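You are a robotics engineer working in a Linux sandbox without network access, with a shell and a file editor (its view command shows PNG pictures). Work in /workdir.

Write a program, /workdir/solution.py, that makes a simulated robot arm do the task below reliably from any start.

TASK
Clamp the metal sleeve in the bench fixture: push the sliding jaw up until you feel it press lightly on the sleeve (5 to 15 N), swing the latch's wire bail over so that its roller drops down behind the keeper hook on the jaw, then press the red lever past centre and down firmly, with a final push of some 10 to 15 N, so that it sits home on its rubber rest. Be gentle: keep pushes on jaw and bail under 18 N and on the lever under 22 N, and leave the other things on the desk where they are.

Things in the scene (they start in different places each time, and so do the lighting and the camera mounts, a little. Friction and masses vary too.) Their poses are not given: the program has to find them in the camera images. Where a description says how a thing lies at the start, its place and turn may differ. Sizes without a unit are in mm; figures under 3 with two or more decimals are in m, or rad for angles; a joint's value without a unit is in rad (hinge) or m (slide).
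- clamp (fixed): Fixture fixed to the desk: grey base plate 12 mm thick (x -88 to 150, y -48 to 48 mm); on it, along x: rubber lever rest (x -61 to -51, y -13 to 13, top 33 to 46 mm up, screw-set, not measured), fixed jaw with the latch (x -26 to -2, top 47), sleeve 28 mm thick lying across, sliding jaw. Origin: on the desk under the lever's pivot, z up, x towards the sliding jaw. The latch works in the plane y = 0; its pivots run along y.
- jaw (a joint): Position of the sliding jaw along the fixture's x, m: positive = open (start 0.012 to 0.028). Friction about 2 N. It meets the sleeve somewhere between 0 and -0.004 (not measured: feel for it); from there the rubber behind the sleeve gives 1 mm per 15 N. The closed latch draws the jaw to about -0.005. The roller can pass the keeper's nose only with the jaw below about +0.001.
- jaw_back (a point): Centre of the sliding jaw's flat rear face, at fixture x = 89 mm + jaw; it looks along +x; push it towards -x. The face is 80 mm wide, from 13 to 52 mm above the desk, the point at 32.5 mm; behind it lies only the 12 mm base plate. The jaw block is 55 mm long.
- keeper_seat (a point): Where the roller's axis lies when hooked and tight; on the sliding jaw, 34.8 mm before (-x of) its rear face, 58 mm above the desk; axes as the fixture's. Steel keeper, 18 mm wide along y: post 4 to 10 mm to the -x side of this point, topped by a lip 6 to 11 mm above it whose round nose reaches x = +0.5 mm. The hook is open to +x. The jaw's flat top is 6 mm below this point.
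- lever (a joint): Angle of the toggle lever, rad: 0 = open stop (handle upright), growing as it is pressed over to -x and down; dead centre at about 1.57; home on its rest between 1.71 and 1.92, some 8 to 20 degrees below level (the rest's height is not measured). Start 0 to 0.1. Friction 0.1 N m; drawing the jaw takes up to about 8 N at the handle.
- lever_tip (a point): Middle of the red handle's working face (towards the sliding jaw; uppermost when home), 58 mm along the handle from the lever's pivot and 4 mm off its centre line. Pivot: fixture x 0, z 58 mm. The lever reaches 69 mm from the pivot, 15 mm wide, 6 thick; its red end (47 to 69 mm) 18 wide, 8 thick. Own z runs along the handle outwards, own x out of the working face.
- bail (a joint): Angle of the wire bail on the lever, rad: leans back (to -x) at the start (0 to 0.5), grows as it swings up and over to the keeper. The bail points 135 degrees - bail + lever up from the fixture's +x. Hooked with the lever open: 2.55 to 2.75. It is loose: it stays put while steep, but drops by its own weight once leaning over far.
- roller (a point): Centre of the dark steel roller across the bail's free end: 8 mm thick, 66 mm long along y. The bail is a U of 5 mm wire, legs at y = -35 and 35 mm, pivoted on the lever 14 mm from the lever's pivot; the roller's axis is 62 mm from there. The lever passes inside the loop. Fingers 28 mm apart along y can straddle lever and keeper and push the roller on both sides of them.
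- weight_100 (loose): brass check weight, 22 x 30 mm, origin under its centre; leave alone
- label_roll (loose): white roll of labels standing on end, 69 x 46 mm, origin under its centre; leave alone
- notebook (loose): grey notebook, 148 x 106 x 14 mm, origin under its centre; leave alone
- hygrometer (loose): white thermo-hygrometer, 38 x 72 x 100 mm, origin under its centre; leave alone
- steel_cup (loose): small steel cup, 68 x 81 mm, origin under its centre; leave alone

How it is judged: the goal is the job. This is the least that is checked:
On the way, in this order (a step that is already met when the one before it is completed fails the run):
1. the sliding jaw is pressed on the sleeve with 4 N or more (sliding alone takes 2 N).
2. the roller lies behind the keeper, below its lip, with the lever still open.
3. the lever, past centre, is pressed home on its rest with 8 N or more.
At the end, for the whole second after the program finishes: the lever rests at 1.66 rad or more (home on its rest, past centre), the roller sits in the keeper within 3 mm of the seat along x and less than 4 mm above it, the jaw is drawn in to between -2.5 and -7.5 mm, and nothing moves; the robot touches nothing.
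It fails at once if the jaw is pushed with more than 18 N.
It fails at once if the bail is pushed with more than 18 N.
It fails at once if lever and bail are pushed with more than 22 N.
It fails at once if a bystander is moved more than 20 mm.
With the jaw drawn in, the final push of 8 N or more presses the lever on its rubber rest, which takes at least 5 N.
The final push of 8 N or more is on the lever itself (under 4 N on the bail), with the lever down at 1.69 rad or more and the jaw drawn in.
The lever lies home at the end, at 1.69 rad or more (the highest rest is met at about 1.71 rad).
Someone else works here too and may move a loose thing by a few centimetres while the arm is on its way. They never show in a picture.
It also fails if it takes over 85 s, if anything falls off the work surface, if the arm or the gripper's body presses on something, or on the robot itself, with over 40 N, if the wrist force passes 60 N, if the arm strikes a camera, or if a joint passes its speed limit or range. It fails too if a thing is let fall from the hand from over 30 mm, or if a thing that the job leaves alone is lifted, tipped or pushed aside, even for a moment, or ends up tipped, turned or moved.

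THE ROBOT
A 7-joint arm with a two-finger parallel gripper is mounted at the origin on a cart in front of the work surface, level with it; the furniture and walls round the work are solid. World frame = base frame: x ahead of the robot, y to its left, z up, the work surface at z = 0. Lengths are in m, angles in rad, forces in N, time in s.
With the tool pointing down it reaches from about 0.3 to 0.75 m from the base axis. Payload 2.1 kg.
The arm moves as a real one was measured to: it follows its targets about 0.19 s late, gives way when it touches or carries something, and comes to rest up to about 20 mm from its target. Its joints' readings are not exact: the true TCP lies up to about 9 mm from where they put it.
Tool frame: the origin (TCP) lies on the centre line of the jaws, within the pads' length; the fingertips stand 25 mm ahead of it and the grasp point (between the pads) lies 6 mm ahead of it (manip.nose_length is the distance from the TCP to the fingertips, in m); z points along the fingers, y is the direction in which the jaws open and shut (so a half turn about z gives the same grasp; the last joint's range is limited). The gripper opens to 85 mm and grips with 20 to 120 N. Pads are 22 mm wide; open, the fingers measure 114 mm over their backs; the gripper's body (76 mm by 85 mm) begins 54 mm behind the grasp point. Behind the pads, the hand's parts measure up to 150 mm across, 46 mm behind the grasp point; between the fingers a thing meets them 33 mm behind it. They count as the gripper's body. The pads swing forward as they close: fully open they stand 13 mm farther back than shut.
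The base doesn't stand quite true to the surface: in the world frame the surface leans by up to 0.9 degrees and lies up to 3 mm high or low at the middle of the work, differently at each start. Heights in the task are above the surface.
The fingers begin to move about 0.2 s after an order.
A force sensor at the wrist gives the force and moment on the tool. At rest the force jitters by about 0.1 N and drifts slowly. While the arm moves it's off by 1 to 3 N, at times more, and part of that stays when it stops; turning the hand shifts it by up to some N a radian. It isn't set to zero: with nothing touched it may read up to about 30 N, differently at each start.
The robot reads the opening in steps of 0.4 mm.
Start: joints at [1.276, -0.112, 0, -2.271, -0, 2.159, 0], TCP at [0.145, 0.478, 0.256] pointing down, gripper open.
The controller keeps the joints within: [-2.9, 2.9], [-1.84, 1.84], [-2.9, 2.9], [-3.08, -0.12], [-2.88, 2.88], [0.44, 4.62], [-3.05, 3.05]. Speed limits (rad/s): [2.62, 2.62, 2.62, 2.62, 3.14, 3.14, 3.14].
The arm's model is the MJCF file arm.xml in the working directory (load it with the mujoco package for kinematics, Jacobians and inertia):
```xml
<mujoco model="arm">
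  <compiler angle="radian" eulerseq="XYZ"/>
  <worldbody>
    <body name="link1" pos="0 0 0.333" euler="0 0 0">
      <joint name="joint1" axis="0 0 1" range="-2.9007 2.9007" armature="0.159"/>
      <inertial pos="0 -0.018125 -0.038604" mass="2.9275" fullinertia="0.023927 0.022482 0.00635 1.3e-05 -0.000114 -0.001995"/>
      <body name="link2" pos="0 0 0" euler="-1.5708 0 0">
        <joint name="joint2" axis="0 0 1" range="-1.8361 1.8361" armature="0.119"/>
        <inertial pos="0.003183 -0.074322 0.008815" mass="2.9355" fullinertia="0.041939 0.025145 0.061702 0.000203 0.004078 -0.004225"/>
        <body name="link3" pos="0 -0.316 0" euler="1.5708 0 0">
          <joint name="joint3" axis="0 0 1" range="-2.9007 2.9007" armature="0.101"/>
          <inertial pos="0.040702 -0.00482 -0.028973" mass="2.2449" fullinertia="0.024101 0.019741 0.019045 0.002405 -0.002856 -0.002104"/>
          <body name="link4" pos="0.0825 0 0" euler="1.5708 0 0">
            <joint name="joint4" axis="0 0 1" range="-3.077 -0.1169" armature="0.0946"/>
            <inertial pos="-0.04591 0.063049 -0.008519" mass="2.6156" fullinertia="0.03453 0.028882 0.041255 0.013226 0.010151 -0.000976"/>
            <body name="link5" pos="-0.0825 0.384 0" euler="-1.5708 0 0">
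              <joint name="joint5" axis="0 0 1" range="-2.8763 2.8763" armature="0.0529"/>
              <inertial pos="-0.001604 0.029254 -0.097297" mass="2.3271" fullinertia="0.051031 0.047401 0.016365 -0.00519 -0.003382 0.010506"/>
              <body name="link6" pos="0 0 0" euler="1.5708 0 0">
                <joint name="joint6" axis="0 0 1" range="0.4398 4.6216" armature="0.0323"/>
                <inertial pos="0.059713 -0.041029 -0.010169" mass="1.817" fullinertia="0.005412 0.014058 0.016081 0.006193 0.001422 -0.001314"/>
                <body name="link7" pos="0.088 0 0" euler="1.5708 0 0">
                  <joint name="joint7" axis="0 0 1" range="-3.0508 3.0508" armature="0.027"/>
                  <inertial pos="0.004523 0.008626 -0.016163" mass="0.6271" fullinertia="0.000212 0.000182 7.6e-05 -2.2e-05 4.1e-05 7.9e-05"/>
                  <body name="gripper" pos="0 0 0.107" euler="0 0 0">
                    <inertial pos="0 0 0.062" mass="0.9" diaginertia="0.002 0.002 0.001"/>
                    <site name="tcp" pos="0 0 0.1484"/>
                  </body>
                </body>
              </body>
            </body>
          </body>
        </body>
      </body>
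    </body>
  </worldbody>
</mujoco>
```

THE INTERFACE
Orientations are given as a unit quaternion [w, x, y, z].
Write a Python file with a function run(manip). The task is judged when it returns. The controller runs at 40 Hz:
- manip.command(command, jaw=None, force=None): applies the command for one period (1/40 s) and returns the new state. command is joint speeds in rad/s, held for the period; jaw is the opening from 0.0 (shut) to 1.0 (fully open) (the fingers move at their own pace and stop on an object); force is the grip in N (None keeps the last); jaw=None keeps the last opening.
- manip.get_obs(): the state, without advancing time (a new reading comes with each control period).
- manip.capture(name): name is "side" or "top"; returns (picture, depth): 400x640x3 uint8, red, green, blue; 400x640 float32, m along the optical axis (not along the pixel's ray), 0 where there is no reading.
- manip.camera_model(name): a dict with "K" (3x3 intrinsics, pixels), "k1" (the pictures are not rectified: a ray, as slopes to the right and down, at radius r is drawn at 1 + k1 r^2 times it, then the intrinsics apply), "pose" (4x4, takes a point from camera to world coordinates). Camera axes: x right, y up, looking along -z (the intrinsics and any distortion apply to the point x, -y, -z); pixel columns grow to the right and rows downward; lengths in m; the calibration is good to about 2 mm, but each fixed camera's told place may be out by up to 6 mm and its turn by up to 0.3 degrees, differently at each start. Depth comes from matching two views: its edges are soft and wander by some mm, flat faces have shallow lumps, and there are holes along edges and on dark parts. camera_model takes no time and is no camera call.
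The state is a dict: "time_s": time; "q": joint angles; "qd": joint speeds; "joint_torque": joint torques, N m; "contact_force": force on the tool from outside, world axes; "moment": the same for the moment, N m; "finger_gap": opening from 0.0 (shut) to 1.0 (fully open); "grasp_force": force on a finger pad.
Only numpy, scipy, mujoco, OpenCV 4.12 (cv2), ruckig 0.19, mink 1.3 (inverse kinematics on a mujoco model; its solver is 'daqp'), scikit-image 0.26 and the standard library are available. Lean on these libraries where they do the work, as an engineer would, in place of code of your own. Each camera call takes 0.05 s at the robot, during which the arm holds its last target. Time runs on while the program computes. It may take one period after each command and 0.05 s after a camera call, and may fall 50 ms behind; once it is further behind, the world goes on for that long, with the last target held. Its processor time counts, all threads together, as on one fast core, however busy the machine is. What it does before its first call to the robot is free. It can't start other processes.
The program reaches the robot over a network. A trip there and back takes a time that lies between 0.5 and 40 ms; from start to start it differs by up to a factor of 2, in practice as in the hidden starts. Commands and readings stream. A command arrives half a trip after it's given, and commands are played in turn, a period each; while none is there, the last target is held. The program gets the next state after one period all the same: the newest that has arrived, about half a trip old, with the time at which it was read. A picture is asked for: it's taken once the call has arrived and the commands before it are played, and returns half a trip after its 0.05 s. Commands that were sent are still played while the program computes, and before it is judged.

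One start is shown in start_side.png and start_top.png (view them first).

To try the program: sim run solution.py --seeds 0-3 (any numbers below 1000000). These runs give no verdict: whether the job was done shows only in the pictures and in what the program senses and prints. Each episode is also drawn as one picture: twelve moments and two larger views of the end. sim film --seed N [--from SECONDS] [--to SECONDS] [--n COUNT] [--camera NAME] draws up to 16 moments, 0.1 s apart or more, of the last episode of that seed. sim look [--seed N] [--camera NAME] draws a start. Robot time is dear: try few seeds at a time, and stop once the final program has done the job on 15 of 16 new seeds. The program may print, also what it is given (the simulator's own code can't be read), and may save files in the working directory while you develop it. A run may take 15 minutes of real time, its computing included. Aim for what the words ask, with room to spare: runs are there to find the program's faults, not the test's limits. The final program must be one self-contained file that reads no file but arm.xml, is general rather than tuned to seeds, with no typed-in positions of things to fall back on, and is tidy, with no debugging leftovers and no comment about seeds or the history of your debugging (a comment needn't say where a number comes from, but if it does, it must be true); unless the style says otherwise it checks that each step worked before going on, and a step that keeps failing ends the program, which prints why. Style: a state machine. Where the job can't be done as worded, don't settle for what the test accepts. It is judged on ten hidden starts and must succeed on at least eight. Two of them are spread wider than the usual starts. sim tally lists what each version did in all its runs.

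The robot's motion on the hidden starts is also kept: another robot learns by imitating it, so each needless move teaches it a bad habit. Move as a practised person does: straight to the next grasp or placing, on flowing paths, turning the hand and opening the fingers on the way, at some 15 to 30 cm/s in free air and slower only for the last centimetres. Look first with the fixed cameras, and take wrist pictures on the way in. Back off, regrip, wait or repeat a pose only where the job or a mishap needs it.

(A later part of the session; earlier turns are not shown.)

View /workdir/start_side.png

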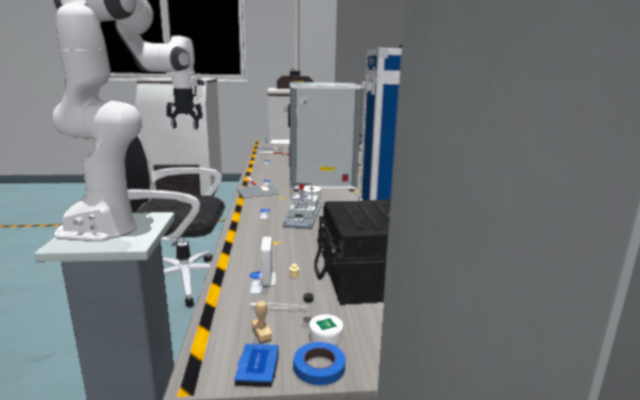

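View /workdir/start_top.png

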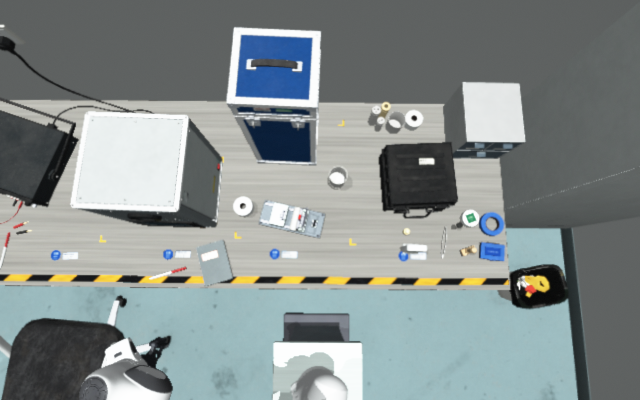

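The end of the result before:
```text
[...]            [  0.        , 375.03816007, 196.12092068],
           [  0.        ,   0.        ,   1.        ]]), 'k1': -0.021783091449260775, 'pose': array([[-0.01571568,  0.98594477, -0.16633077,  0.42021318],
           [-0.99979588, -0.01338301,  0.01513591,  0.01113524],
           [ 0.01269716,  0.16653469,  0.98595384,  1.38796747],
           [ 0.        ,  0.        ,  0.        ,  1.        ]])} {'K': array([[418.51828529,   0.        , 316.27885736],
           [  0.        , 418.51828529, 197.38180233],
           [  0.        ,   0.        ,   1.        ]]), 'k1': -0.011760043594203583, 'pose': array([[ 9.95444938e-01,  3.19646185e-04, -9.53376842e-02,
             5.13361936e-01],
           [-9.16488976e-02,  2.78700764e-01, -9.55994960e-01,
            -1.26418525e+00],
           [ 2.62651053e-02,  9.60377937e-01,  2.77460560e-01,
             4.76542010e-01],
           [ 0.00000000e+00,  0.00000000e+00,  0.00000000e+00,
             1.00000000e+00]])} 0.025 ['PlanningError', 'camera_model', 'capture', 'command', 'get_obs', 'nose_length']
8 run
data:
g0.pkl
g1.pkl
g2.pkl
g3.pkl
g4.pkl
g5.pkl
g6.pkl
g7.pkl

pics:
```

```bash
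cd /workdir; mv data/g2.pkl data/s0.pkl; mv data/g0.pkl data/s1.pkl; mv data/g3.pkl data/s2.pkl; mv data/g1.pkl data/s3.pkl; mv data/g4.pkl data/s4.pkl; mv data/g6.pkl data/s5.pkl; mv data/g5.pkl data/s6.pkl; mv data/g7.pkl data/s7.pkl
cat > v.py <<'E'
import pickle,cv2,numpy as np
D=[pickle.load(open(f'data/s{i}.pkl','rb')) for i in range(8)]
ims=[d['top'][0][0][60:320,120:520,::-1] for d in D]
cv2.imwrite('pics/a.png',np.vstack([np.hstack(ims[i:i+4]) for i in (0,4)]))
ims=[cv2.resize(d['side'][0][0][120:300,200:400,::-1],None,fx=2,fy=2,interpolation=cv2.INTER_CUBIC) for d in D]
cv2.imwrite('pics/b.png',np.vstack([np.hstack(ims[i:i+4]) for i in (0,4)]))
E
python v.py; sim look --seed 0; sim look --seed 0 --camera foo; ls pics
```

View /workdir/pics/a.png

View /workdir/pics/b.png

```text
picture: /workdir/pics/look_1.png
a.png
b.png
look_1.png
refused: cameras: side, top
```

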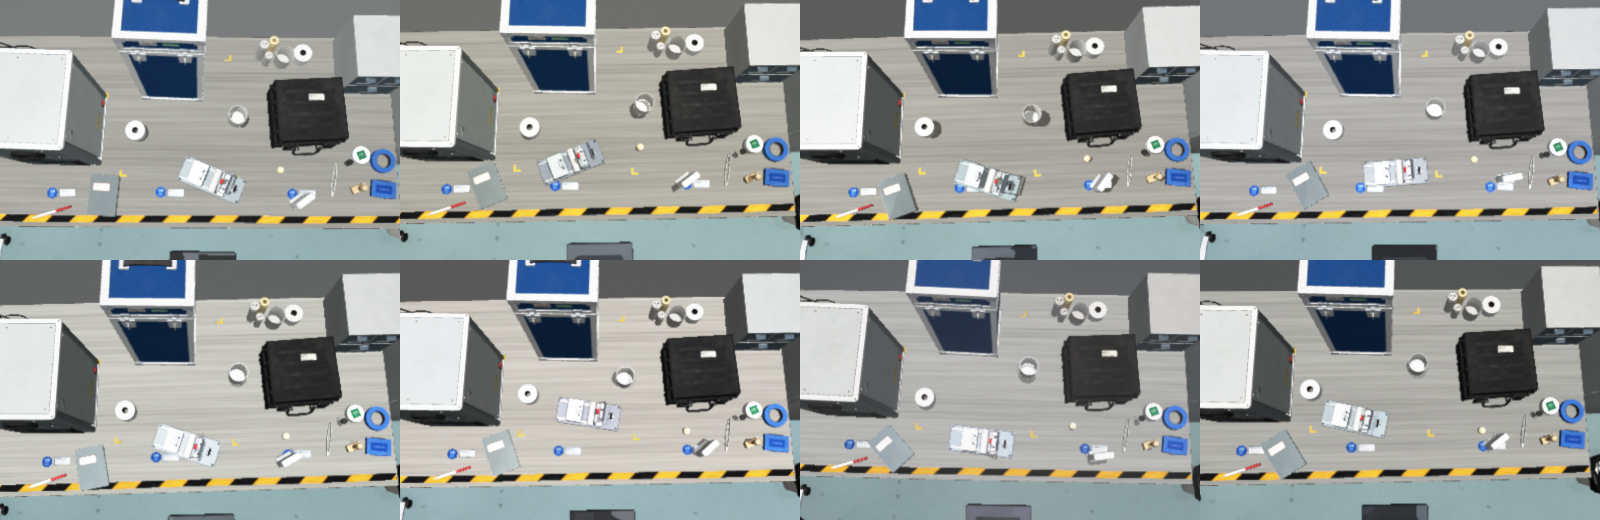

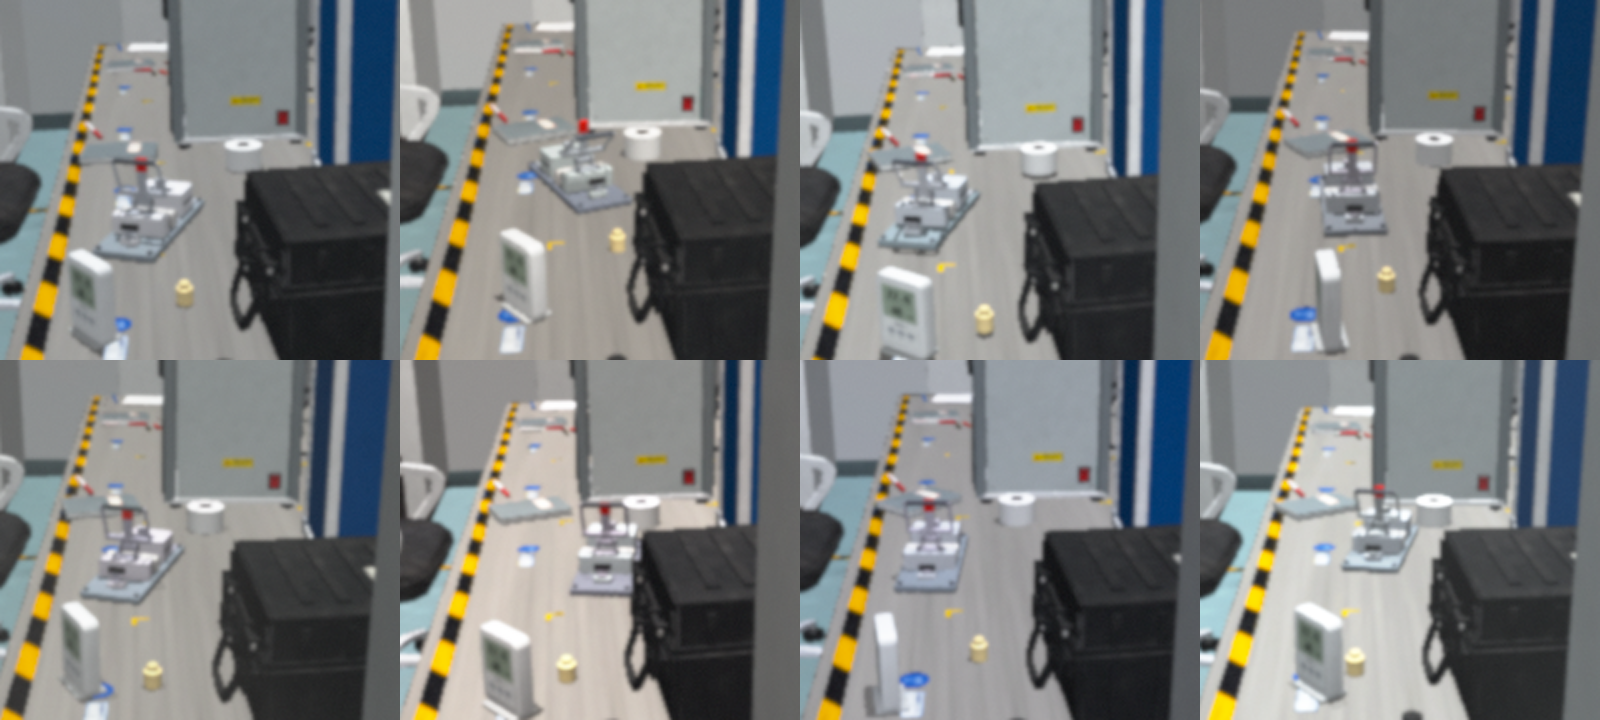

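```bash
cd /workdir; cat > common.py <<'E'
import pickle,cv2,numpy as np
def load(i): return pickle.load(open(f'data/s{i}.pkl','rb'))
def cloud(depth,m):
    K=m['K'];v,u=np.mgrid[:400,:640]
    x=(u-K[0,2])/K[0,0];y=(v-K[1,2])/K[1,1]
    a,b=x.copy(),y.copy()
    for _ in range(4):
        s=1+m['k1']*(a*a+b*b);a=x/s;b=y/s
    P=np.stack([a*depth,-b*depth,-depth],-1)
    return P@m['pose'][:3,:3].T+m['pose'][:3,3]
def proj(P,m):
    c=(np.asarray(P)-m['pose'][:3,3])@m['pose'][:3,:3]
    a=c[...,0]/-c[...,2];b=-c[...,1]/-c[...,2];s=1+m['k1']*(a*a+b*b)
    K=m['K'];return np.stack([K[0,0]*a*s+K[0,2],K[1,1]*b*s+K[1,2]],-1)
E
cat > v.py <<'E'
from common import *
rows=[]
for i in range(4):
    d=load(i);m=d['top_m']
    u,v=proj([0.5,0.06,0.03],m).astype(int)
    sl=np.s_[v-35:v+35,u-50:u+50]
    im,dep=d['top'][0]
    z=cloud(dep,m)[...,2]
    zz=np.mean([cloud(c[1],m)[...,2] for c in d['top']],0)
    def col(z):
        c=cv2.applyColorMap(np.clip((z[sl]+.01)/.13*255,0,255).astype(np.uint8),cv2.COLORMAP_TURBO);c[z[sl]>1]=0;return c
    rows.append(np.hstack([cv2.resize(im[sl][...,::-1],None,fx=6,fy=6,interpolation=cv2.INTER_CUBIC)]+[cv2.resize(col(a),None,fx=6,fy=6,interpolation=cv2.INTER_NEAREST) for a in (z,zz)]))
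    print(np.std(d['top'][0][0].astype(float)-d['top'][1][0]), np.median(np.abs(d['top'][0][1]-d['top'][1][1])))
cv2.imwrite('pics/a.png',np.vstack(rows))
# world height map
d=load(0);P=cloud(d['top'][0][1],d['top_m'])[d['top'][0][1]>0]
P=np.vstack([P,cloud(d['side'][0][1],d['side_m'])[d['side'][0][1]>0]])
H=np.full((240,400),-.05)
i=((1.2-P[:,0])/.005).astype(int);j=((1-P[:,1])/.005).astype(int);ok=(i>=0)&(i<240)&(j>=0)&(j<400)
np.maximum.at(H,(i[ok],j[ok]),P[ok,2])
c=cv2.resize(cv2.applyColorMap(np.clip((H+.05)/.65*255,0,255).astype(np.uint8),cv2.COLORMAP_TURBO),None,fx=4,fy=4,interpolation=0)
for k in range(0,1600,80): cv2.line(c,(k,0),(k,960),(255,255,255));cv2.putText(c,'%.1f'%(1-k/800),(k,15),0,.5,(255,255,255))
for k in range(0,960,80): cv2.line(c,(0,k),(1600,k),(255,255,255));cv2.putText(c,'%.1f'%(1.2-k/800),(0,k),0,.5,(255,255,255))
cv2.imwrite('pics/b.png',c)
E
python v.py
```

View /workdir/pics/a.png

View /workdir/pics/b.png

View /workdir/pics/look_1.png

```text
0.7363727135961742 0.003821671
0.7377732301768489 0.0038852692
0.7417066743371167 0.0039976835
0.7460064656577141 0.0040162504
```

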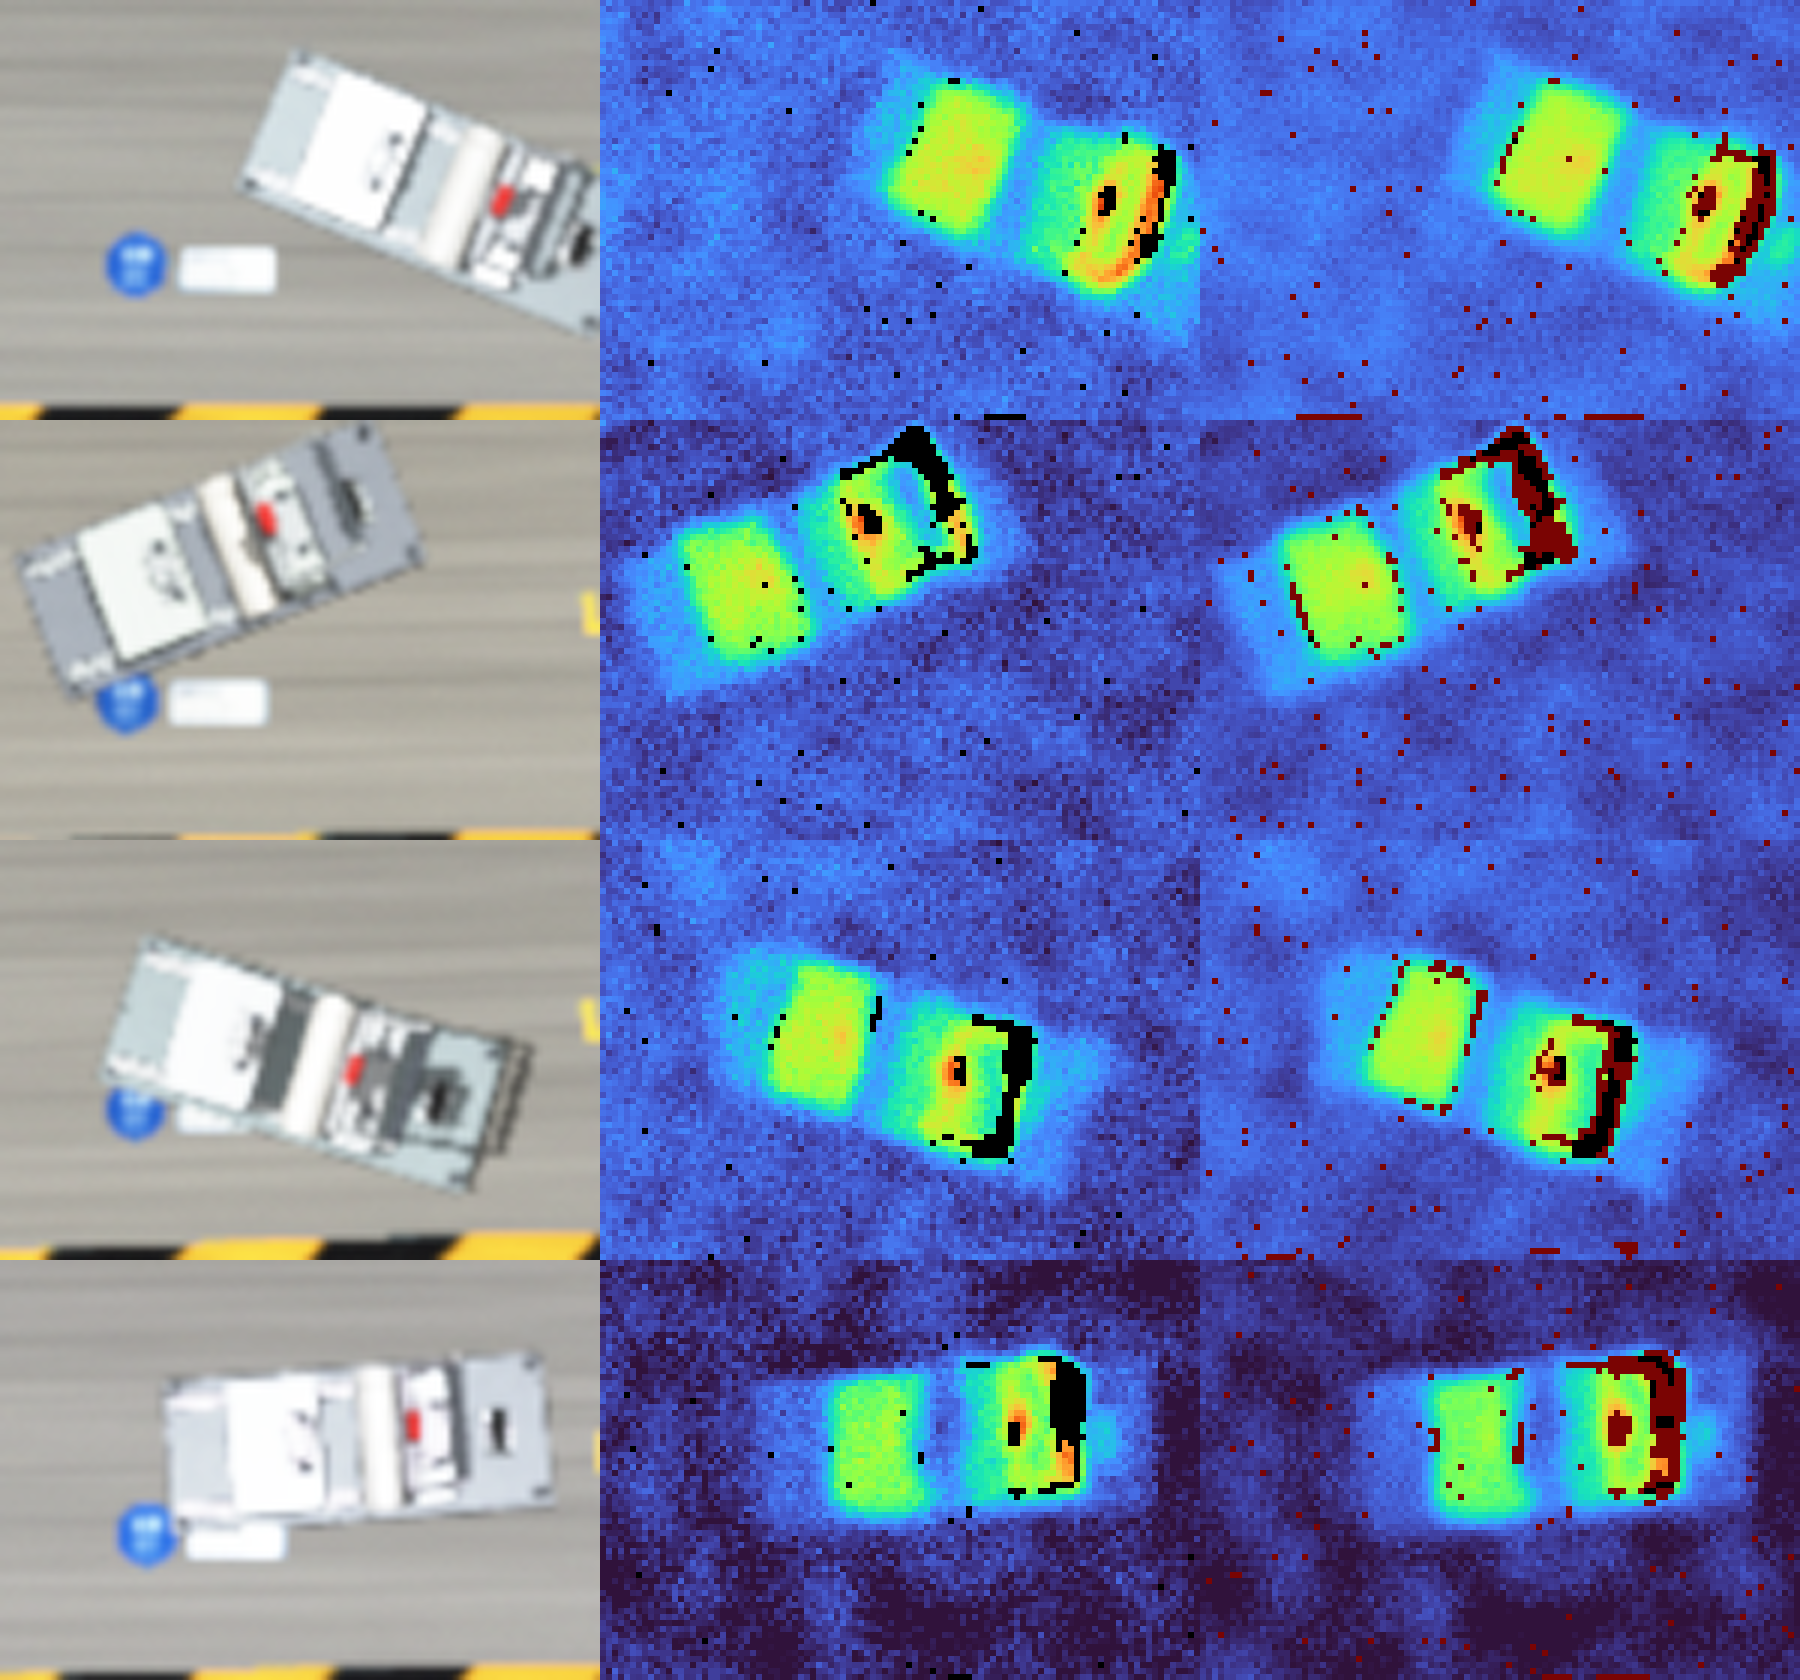

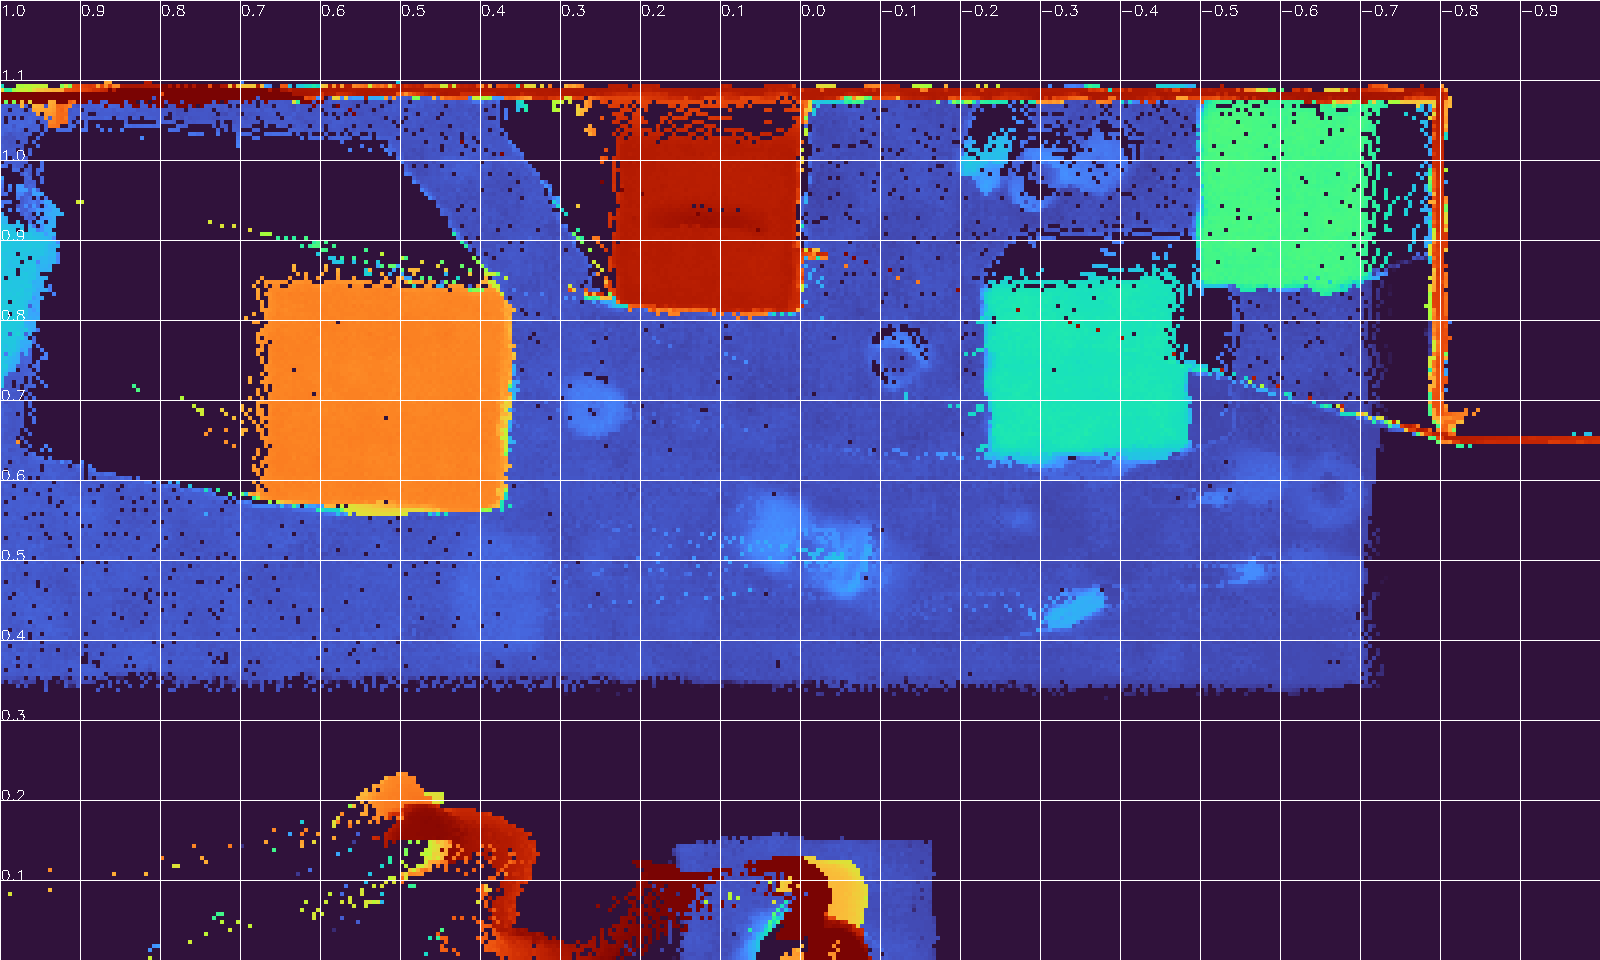

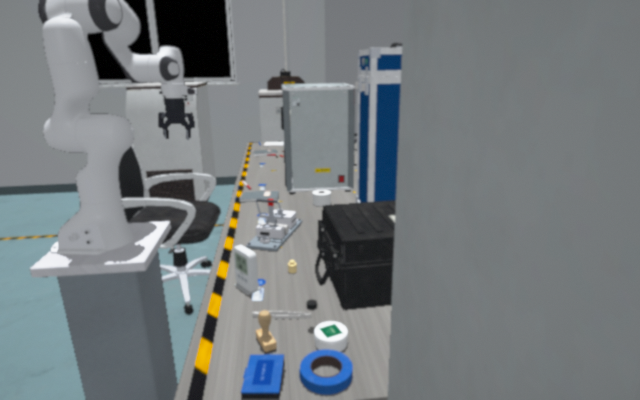

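```bash
cd /workdir; cat > perc.py <<'E'
import cv2
import numpy as np
from scipy.ndimage import map_coordinates
from scipy.optimize import least_squares, minimize
from scipy.special import expit

MM = 1e-3
UP = np.array([0.0, 0.0, 1.0])

def rot_z(a):
    return np.array([[np.cos(a), -np.sin(a), 0], [np.sin(a), np.cos(a), 0], [0, 0, 1]])

class Camera:
    def __init__(self, model):
        self.K = np.asarray(model["K"], float)
        self.k1 = float(model["k1"])
        pose = np.asarray(model["pose"], float)
        self.centre = pose[:3, 3]
        self.axes = pose[:3, :3] * [1, -1, -1]

    def project(self, points):
        p = (np.asarray(points) - self.centre) @ self.axes
        s = p[..., :2] / p[..., 2:]
        s = s * (1 + self.k1 * (s * s).sum(-1, keepdims=True))
        return s * self.K.diagonal()[:2] + self.K[:2, 2]

    def rays(self, pixels):
        pixels = np.asarray(pixels, float)
        s = cv2.undistortPoints(pixels.reshape(-1, 1, 2), self.K, np.array([self.k1, 0, 0, 0]))[:, 0]
        return np.c_[s, np.ones(len(s))] @ self.axes.T

    def cloud(self, depth):
        v, u = np.nonzero(depth)
        return self.centre + self.rays(np.c_[u, v]) * depth[v, u, None]

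def profile(x, y, jaw, soft=2.5):
    def box(x0, x1, hw):
        return expit((x - x0) / soft) * expit((x1 - x) / soft) * expit((hw - abs(y)) / soft)
    return (12 * box(-88, 150, 48) + 40 * box(34 + jaw, 89 + jaw, 40) + 35 * box(-26, 2, 40)
            + 26 * box(2, 30, 40) + 20 * box(-61, -51, 13))

def coarse(P):
    P = P[(P[:, 0] > .25) & (P[:, 0] < .9) & (abs(P[:, 1]) < .55)]
    A = np.c_[P[:, :2], np.ones(len(P))]
    plane = np.zeros(3)
    for band in (.025, .012, .007, .006):
        on = abs(P[:, 2] - A @ plane) < band
        plane = np.linalg.lstsq(A[on], P[on, 2], rcond=None)[0]
    h = (P[:, 2] - A @ plane) / MM
    cell = 6 * MM
    lo = P[:, :2].min(0)
    ij = ((P[:, :2] - lo) / cell).astype(int)
    shape = ij.max(0) + 1
    flat = np.ravel_multi_index(ij.T, shape)
    n = np.bincount(flat, minlength=shape.prod())
    H = (np.bincount(flat, np.clip(h, -20, 60), shape.prod()) / np.maximum(n, 1)).reshape(shape).astype(np.float32)
    half = 23
    g = np.stack(np.mgrid[-half:half + 1, -half:half + 1], -1) * cell / MM
    best = []
    for yaw in np.arange(0, 2 * np.pi, np.radians(10)):
        xy = g @ rot_z(yaw)[:2, :2] + [31, 0]
        T = profile(xy[..., 0], xy[..., 1], 20, 4).astype(np.float32)
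        M = ((abs(xy[..., 0] - 31) < 125) & (abs(xy[..., 1]) < 62)).astype(np.float32)
        S = cv2.matchTemplate(H, T, cv2.TM_SQDIFF, mask=M) / M.sum()
        k = np.unravel_index(S.argmin(), S.shape)
        best.append((S[k], yaw, lo + (np.array(k) + half + .5) * cell - rot_z(yaw)[:2, 0] * 31 * MM))
    best.sort(key=lambda b: b[0])
    s, yaw, xy = best[0]
    other = [b[0] for b in best if np.cos(b[1] - yaw) < .5][0]
    loc = (P[:, :2] - xy) @ rot_z(yaw)[:2, :2] / MM
    near = (abs(loc[:, 0] - 31) < 140) & (abs(loc[:, 1]) < 68) & ~((loc[:, 0] > -66) & (loc[:, 0] < 12) & (abs(loc[:, 1]) < 52))
    Q, hq = P[near, :2] / MM, h[near]
    def res(p):
        l = (Q - p[:2]) @ rot_z(p[2] / 100)[:2, :2]
        return profile(l[:, 0], l[:, 1], p[3]) + p[4] - hq
    r = least_squares(res, [*(xy / MM), yaw * 100, 20, 0], loss="soft_l1", f_scale=4)
    return r.x, plane, np.sqrt(s), np.sqrt(other), np.sqrt(np.mean(r.fun ** 2))
E
cat > v.py <<'E'
from common import *
from perc import *
import time
out=[];out2=[]
for i in range(8):
    d=load(i);c=Camera(d['top_m']);im,dep=d['top'][0]
    t=time.process_time();p,plane,*s=coarse(c.cloud(dep));t=time.process_time()-t
    z=plane@[p[0]*MM,p[1]*MM,1]
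    print(i,p.round(1),(plane*1e3).round(1),round(z*1e3,1),np.round(s,1),round(t,2),[coarse(c.cloud(k[1]))[0].round(1)[:4] for k in d['top'][1:]])
    X,Y=np.meshgrid(np.arange(-110,170,.4),np.arange(70,-70,-.4))
    W=np.stack([X,Y,0*X+12],-1)*MM@rot_z(p[2]/100).T+[p[0]*MM,p[1]*MM,z]
    uv=c.project(W).astype(np.float32)
    o=cv2.remap(im,uv[...,0],uv[...,1],cv2.INTER_CUBIC)[...,::-1].copy()
    f=lambda x,y:(int((x+110)/.4),int((70-y)/.4))
    cv2.rectangle(o,f(-88,48),f(150,-48),(0,200,0))
    out.append(o)
cv2.imwrite('pics/a.png',np.vstack([np.hstack(out[i:i+2]) for i in range(0,8,2)]))
E
python v.py
```

View /workdir/pics/a.png

```text
0 [500.  -50.7 118.1  26.    1.1] [-1.1  8.1  6.4] 5.4 [11.2 11.9  4.9] 0.7 [array([501.4, -52.8, 119. ,  25.6]), array([501.4, -51.4, 117.4,  24.7])]
1 [5.580e+02 8.590e+01 1.971e+02 1.640e+01 5.000e-01] [-14.8   2.5   8.9] 0.8 [10.3 11.6  5.1] 0.66 [array([558.6,  84. , 195.6,  16.8]), array([560.3,  86.4, 198.7,  16.2])]
2 [487.4  33.5 124.6  18.4   1.2] [ 4.4 13.2 -0.5] 2.1 [ 9.  10.   4.7] 0.65 [array([487.1,  29.4, 122. ,  21.4]), array([485.1,  32.4, 120.6,  20.7])]
3 [521.8  -4.2 162.5  19.7   1.1] [ 10.1   1.9 -10.4] -5.1 [10.7 11.5  4.9] 0.69 [array([518.7,  75.4, 479.1,  32.3]), array([524.6,  -6.1, 166.6,  20.4])]
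4 [492.8  25.9 124.3  17.3   0. ] [-10.7  -2.4   7. ] 1.7 [ 9.3 10.1  4.8] 0.68 [array([492.3,  26.6, 124.1,  16.5]), array([493.5,  24.7, 124.9,  17.8])]
5 [595.8  18.6 141.4  20.8   1. ] [-3.2 13.5 -1. ] -2.6 [ 9.3 10.2  5.3] 0.61 [array([596.5,  18.2, 139.7,  21.9]), array([599. ,  17.9, 145.7,  23.8])]
6 [477.6  31.6 146.5  12.4   0.5] [-12.    2.1  14.5] 8.8 [10.3 11.5  5.8] 0.68 [array([479.6,  32.5, 148.6,  10.7]), array([478.5,  31.5, 147.7,  10.8])]
7 [ 5.628e+02  1.209e+02  1.337e+02  1.520e+01 -3.000e-01] [10.6 14.5 -1.5] 6.2 [8.9 9.8 4.7] 0.63 [array([563.1, 121.3, 133.9,  17.4]), array([563.3, 120.6, 135.5,  15.8])]
```

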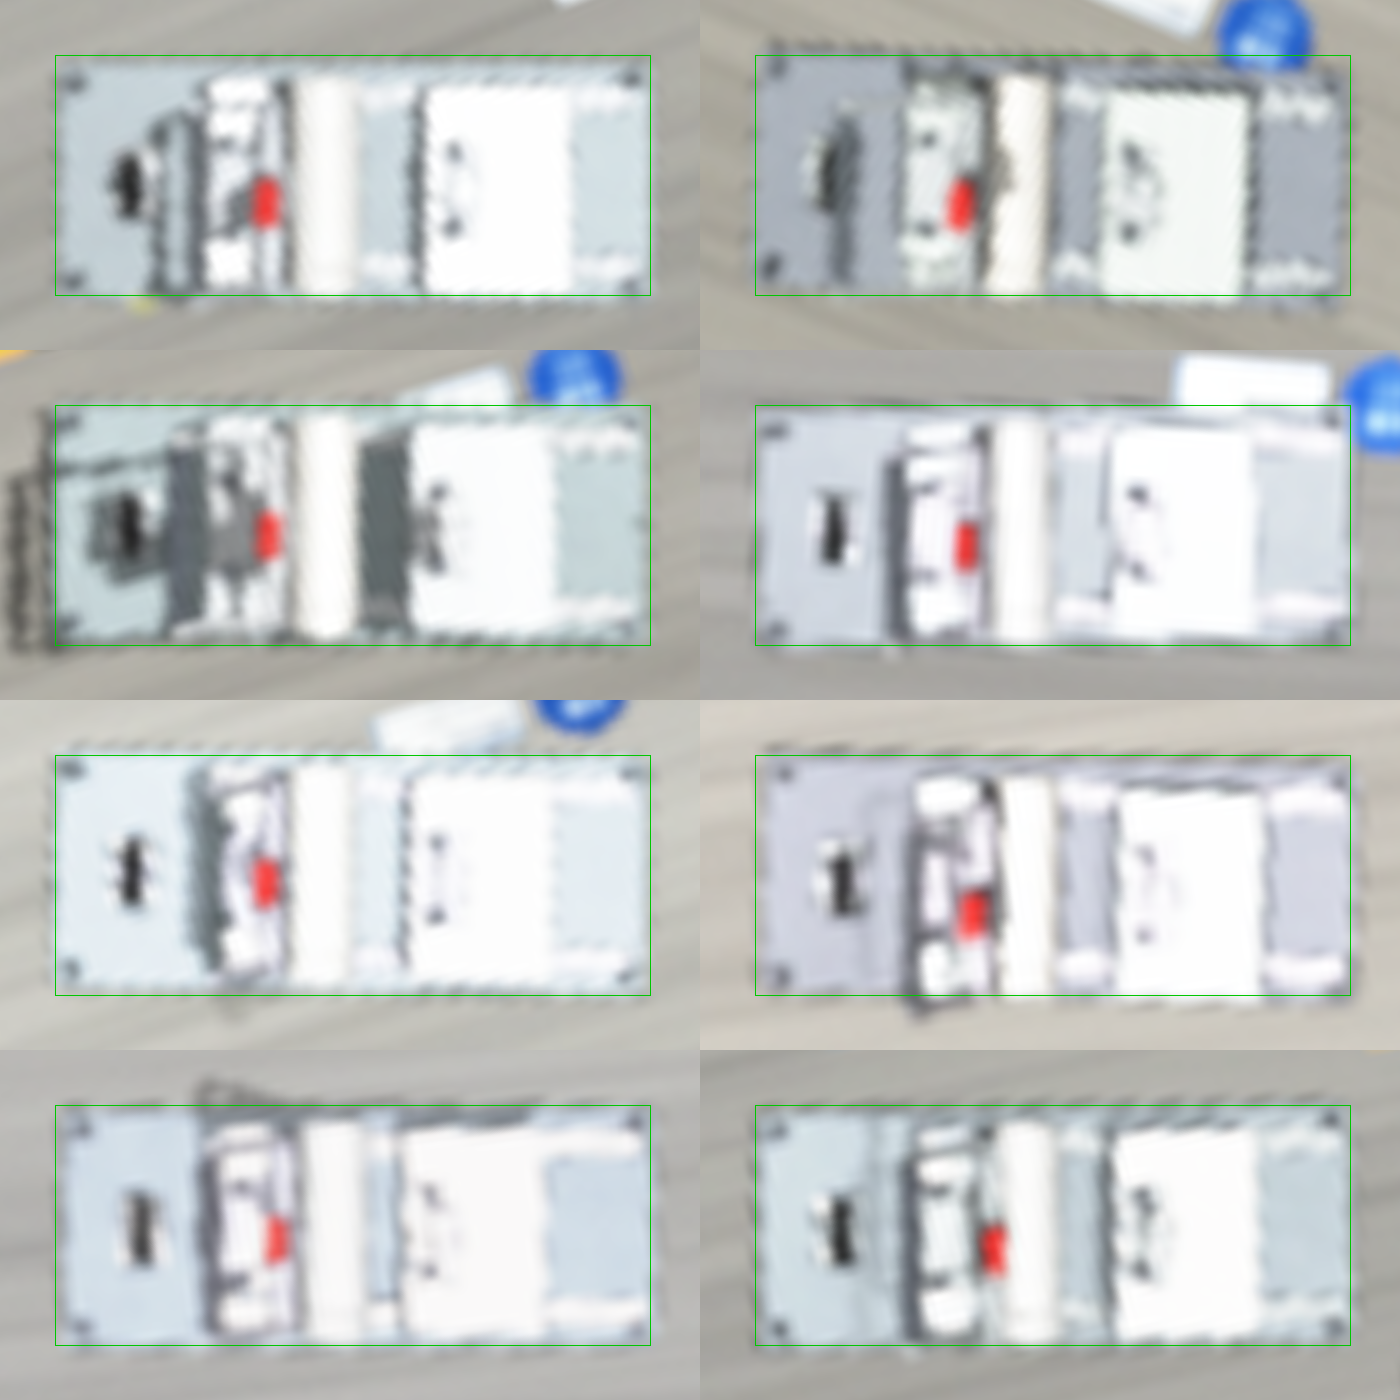

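```bash
cd /workdir; python - <<'E'
s=open('perc.py').read()
s=s[:s.index('def coarse')]+'''
def red_spots(picture):
    """Centres (pixels) of the small red patches in a picture."""
    rgb = picture.astype(np.float32)
    red = (rgb[..., 0] - rgb[..., 1:].max(-1)) / (rgb[..., 0] + 20)
    count, labels, stats, _ = cv2.connectedComponentsWithStats((red > 0.25).astype(np.uint8))
    spots = []
    for k in range(1, count):
        if 4 <= stats[k, cv2.CC_STAT_AREA] <= 150:
            v, u = np.nonzero(labels == k)
            spots.append(np.average(np.c_[u, v], axis=0, weights=red[v, u] - 0.2))
    return np.reshape(spots, (-1, 2))

def find(camera, picture, depth):
    P = camera.cloud(depth)
    P = P[(P[:, 0] > .2) & (P[:, 0] < .95) & (abs(P[:, 1]) < .65)]
    A = np.c_[P[:, :2], np.ones(len(P))]
    plane = np.zeros(3)
    for band in (.025, .012, .007, .006):
        on = abs(P[:, 2] - A @ plane) < band
        plane = np.linalg.lstsq(A[on], P[on, 2], rcond=None)[0]
    XY, h = P[:, :2] / MM, (P[:, 2] - A @ plane) / MM
    def local(xy, p):
        return ((xy - p[:2]) @ rot_z(p[2] / 100)[:2, :2]).T
    def around(x, y):
        return (abs(x - 31) < 135) & (abs(y) < 64) & ~((x > -66) & (x < 12) & (abs(y) < 52))
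    best = []
    for ray in camera.rays(red_spots(picture)):
        tip = (camera.centre + ray * (0.125 - camera.centre[2]) / ray[2])[:2] / MM
        near = np.flatnonzero(np.hypot(*(XY - tip).T) < 180)[::3]
        if not 300 < np.hypot(*tip) < 800 or len(near) < 500:
            continue
        for yaw in np.arange(0, 628, 12):
            p = np.array([*tip, yaw, 20, 0])
            x, y = local(XY[near], p)
            on = around(x, y)
            if on.sum() > 200:
                miss = np.minimum(abs(profile(x[on], y[on], 20, 4) - h[near][on]), 40)
                best.append((np.sqrt(np.mean(miss ** 2)), p))
    best.sort(key=lambda b: b[0])
    p = best[0][1]
    other = [b[0] for b in best if np.cos((b[1][2] - p[2])/100) < .5 or np.hypot(*(b[1]-p)[:2])>30][0]
    on = around(*local(XY, p))
    r = least_squares(lambda p: profile(*local(XY[on], p), p[3]) + p[4] - h[on], p, loss="soft_l1", f_scale=4, xtol=1e-4)
    p = r.x
    z = plane @ [p[0] * MM, p[1] * MM, 1]
    # edges
    L = np.log(picture.astype(np.float32) + 30)
    C = np.dstack([L.mean(-1), 4 * (L[..., 2] - L[..., 0])])
    def score(w):
        jaw = w[3]
        ends = np.array([
            [[-85, 48, 11], [147, 48, 11]], [[-85, -48, 11], [147, -48, 11]],
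            [[-88, -42, 11], [-88, 42, 11]], [[150, -42, 11], [150, 42, 11]],
            [[89 + jaw, -28, 52], [89 + jaw, 28, 52]], [[34 + jaw, -34, 52], [34 + jaw, 34, 52]],
            [[38 + jaw, 40, 52], [85 + jaw, 40, 52]], [[38 + jaw, -40, 52], [85 + jaw, -40, 52]]])
        along = ends[:, 1] - ends[:, 0]
        length = np.linalg.norm(along, axis=1)
        normal = np.cross(along, UP) / length[:, None]
        pts = ends[:, :1] + np.linspace(0, 1, 48)[:, None] * along[:, None]
        pts = np.stack([pts + 2.5 * normal[:, None], pts - 2.5 * normal[:, None]])
        uv = camera.project(pts * MM @ rot_z(w[2] / 100).T + [w[0] * MM, w[1] * MM, z])
        val = np.stack([map_coordinates(C[..., k], [uv[..., 1], uv[..., 0]], order=1) for k in (0, 1)], -1)
        step = np.linalg.norm((val[0] - val[1]).reshape(len(ends), 4, -1, 2).mean(2), axis=-1)
        return -(np.sqrt(step + .02).mean(1) * length).sum()
    w = minimize(score, p[:4], method="Nelder-Mead", options=dict(initial_simplex=p[:4] + np.r_[np.zeros((1, 4)), 2 * np.eye(4)], xatol=.1, fatol=.05)).x
    return w, plane, best[0][0], other, p[:4]
'''
open('perc.py','w').write(s)
s=open('v.py').read()
s=s.replace("coarse(c.cloud(dep))","find(c,im,dep)").replace("np.round(s,1)","np.round(s[:2],1),s[2].round(1)").replace("coarse(c.cloud(k[1]))","find(c,*k)").replace("out=[];","np.set_printoptions(suppress=True);out=[];")
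open('v.py','w').write(s)
E
python v.py
cat > ident.py <<'E'
import mujoco, mink, pickle
E
cat perc.py >> ident.py; cat >> ident.py <<'E'
from scipy.spatial.transform import Rotation, Slerp
model=mujoco.MjModel.from_xml_path('arm.xml')
def run(manip):
    cfg=mink.Configuration(model);o=manip.get_obs();cfg.update(o['q'])
    task=mink.FrameTask('tcp','site',1.0,0.3,lm_damping=1e-3);post=mink.PostureTask(model,1e-3);post.set_target(o['q'])
    mods={n:manip.camera_model(n) for n in('top','side')}
    pics=[(n,o,manip.capture(n)) for n in mods]
    w,plane,*_=find(Camera(mods['top']),*pics[0][2])
    Rf=rot_z(w[2]/100);org=np.array([w[0]*MM,w[1]*MM,0])
    Rt=Rf@np.diag([1,-1,-1.])
    log=[]
    def step(p,R,jaw=None):
        q0=cfg.q.copy()
        task.set_target(mink.SE3.from_rotation_and_translation(mink.SO3.from_matrix(R),p))
        for _ in range(2): cfg.integrate_inplace(mink.solve_ik(cfg,[task,post],.025,'daqp',1e-6),.025)
        o=manip.command((cfg.q-q0)*40,jaw=jaw);log.append((cfg.q.copy(),o));return o
    def go(pf,T,jaw=None,wait=.8):
        X=cfg.get_transform_frame_to_world('tcp','site');p0=X.translation();p1=org+Rf@(np.array(pf)+[0,0,25])*MM
        sl=Slerp([0,1],Rotation.from_matrix([X.rotation().as_matrix(),Rt]))
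        for k in range(1,int(T*40)+1):
            s=k/int(T*40);s=s*s*(3-2*s);o=step(p0+s*(p1-p0),sl(s).as_matrix(),jaw)
        for k in range(int(wait*40)): o=step(p1,Rt)
    def snap():
        o=manip.get_obs()
        for n in mods: pics.append((n,o,manip.capture(n)))
    go([140,0,120],2.5,.47);snap()
    go([140,0,35],1.);snap()
    go([140,15,35],1.5);go([140,0,35],1.5);go([140,0,45],1.0);go([140,0,35],1.0)
    f0=manip.get_obs()['contact_force'];x=140
    while x>60:
        x-=.4;o=step(org+Rf@np.array([x,0,60])*MM,Rt)
        if (o['contact_force']-f0)@Rf[:,0]>9:break
    go([x,0,35],.1,wait=1.);snap()
    go([125,0,35],.8);go([120,0,170],1.);go([-85,0,170],1.3);snap();go([-85,0,105],1.);snap()
    go([-85,0,170],1.,0.);snap()
    pickle.dump(dict(log=log,pics=pics,mods=mods,w=w),open('data/id.pkl','wb'))
E
sim run ident.py --seeds 0
```

View /workdir/pics/a.png

```text
0 [502.5 -50.5 117.5  24.7] [-1.7  7.4  6.7] 5.5 [ 6.9 17.8] [500.  -50.8 118.1  26.1] 0.74 [array([502.5, -50.4, 117.4,  24.6]), array([502.5, -50.4, 117.4,  24.6])]
1 [559.1  84.8 192.9  16.6] [-14.2   2.6   8.6] 0.9 [ 6.8 17.9] [558.3  86.1 197.5  16.3] 0.63 [array([559.1,  84.8, 192.9,  16.5]), array([559. ,  84.8, 193. ,  16.6])]
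2 [486.   32.6 124.2  18.3] [ 3.7 12.3  0.1] 2.3 [ 7.4 17.7] [487.1  33.6 124.2  18.4] 0.71 [array([486. ,  32.6, 124.2,  18.4]), array([486. ,  32.6, 124.2,  18.3])]
3 [522.5  -3.2 163.8  19. ] [ 10.5   1.4 -10.6] -5.1 [ 6.7 19.7] [522.   -4.3 162.7  19.8] 0.67 [array([522.5,  -3.2, 163.8,  18.9]), array([522.5,  -3.2, 163.8,  18.9])]
4 [491.   25.3 122.8  19. ] [-11.5  -2.4   7.6] 1.9 [ 5.2 15.9] [492.4  26.1 123.7  17.2] 0.71 [array([491. ,  25.3, 122.8,  18.9]), array([490.9,  25.3, 122.7,  18.9])]
5 [597.   21.  139.2  18.1] [-3.9 13.7 -0.6] -2.7 [ 7.1 19. ] [595.7  19.  141.1  20.4] 0.64 [array([597. ,  21. , 139.2,  18.2]), array([597. ,  21. , 139.2,  18.2])]
6 [479.5  34.2 147.2  11.9] [-11.8   0.9  14.4] 8.8 [ 7.4 17.9] [476.8  31.2 145.5  12.9] 0.75 [array([479.5,  34.2, 147.1,  12. ]), array([479.5,  34.2, 147.1,  12. ])]
7 [564.3 121.8 135.2  15.4] [11.8 13.5 -2.3] 6.0 [ 5.1 17.5] [562.6 121.  133.3  15.1] 0.93 [array([564.3, 121.8, 135.2,  15.3]), array([564.2, 121.7, 135.2,  15.4])]
seed 0: ran (29.96 s, 0.05 s of it while the program computed)
  peaks (forces smoothed over 0.04 s; joint_speed as a share of its limit): {'wrist_N': 9.8, 'joint_speed': 0.23}
seed 0 drawn, picture: /workdir/pics/film_9_0.png
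1 run
```

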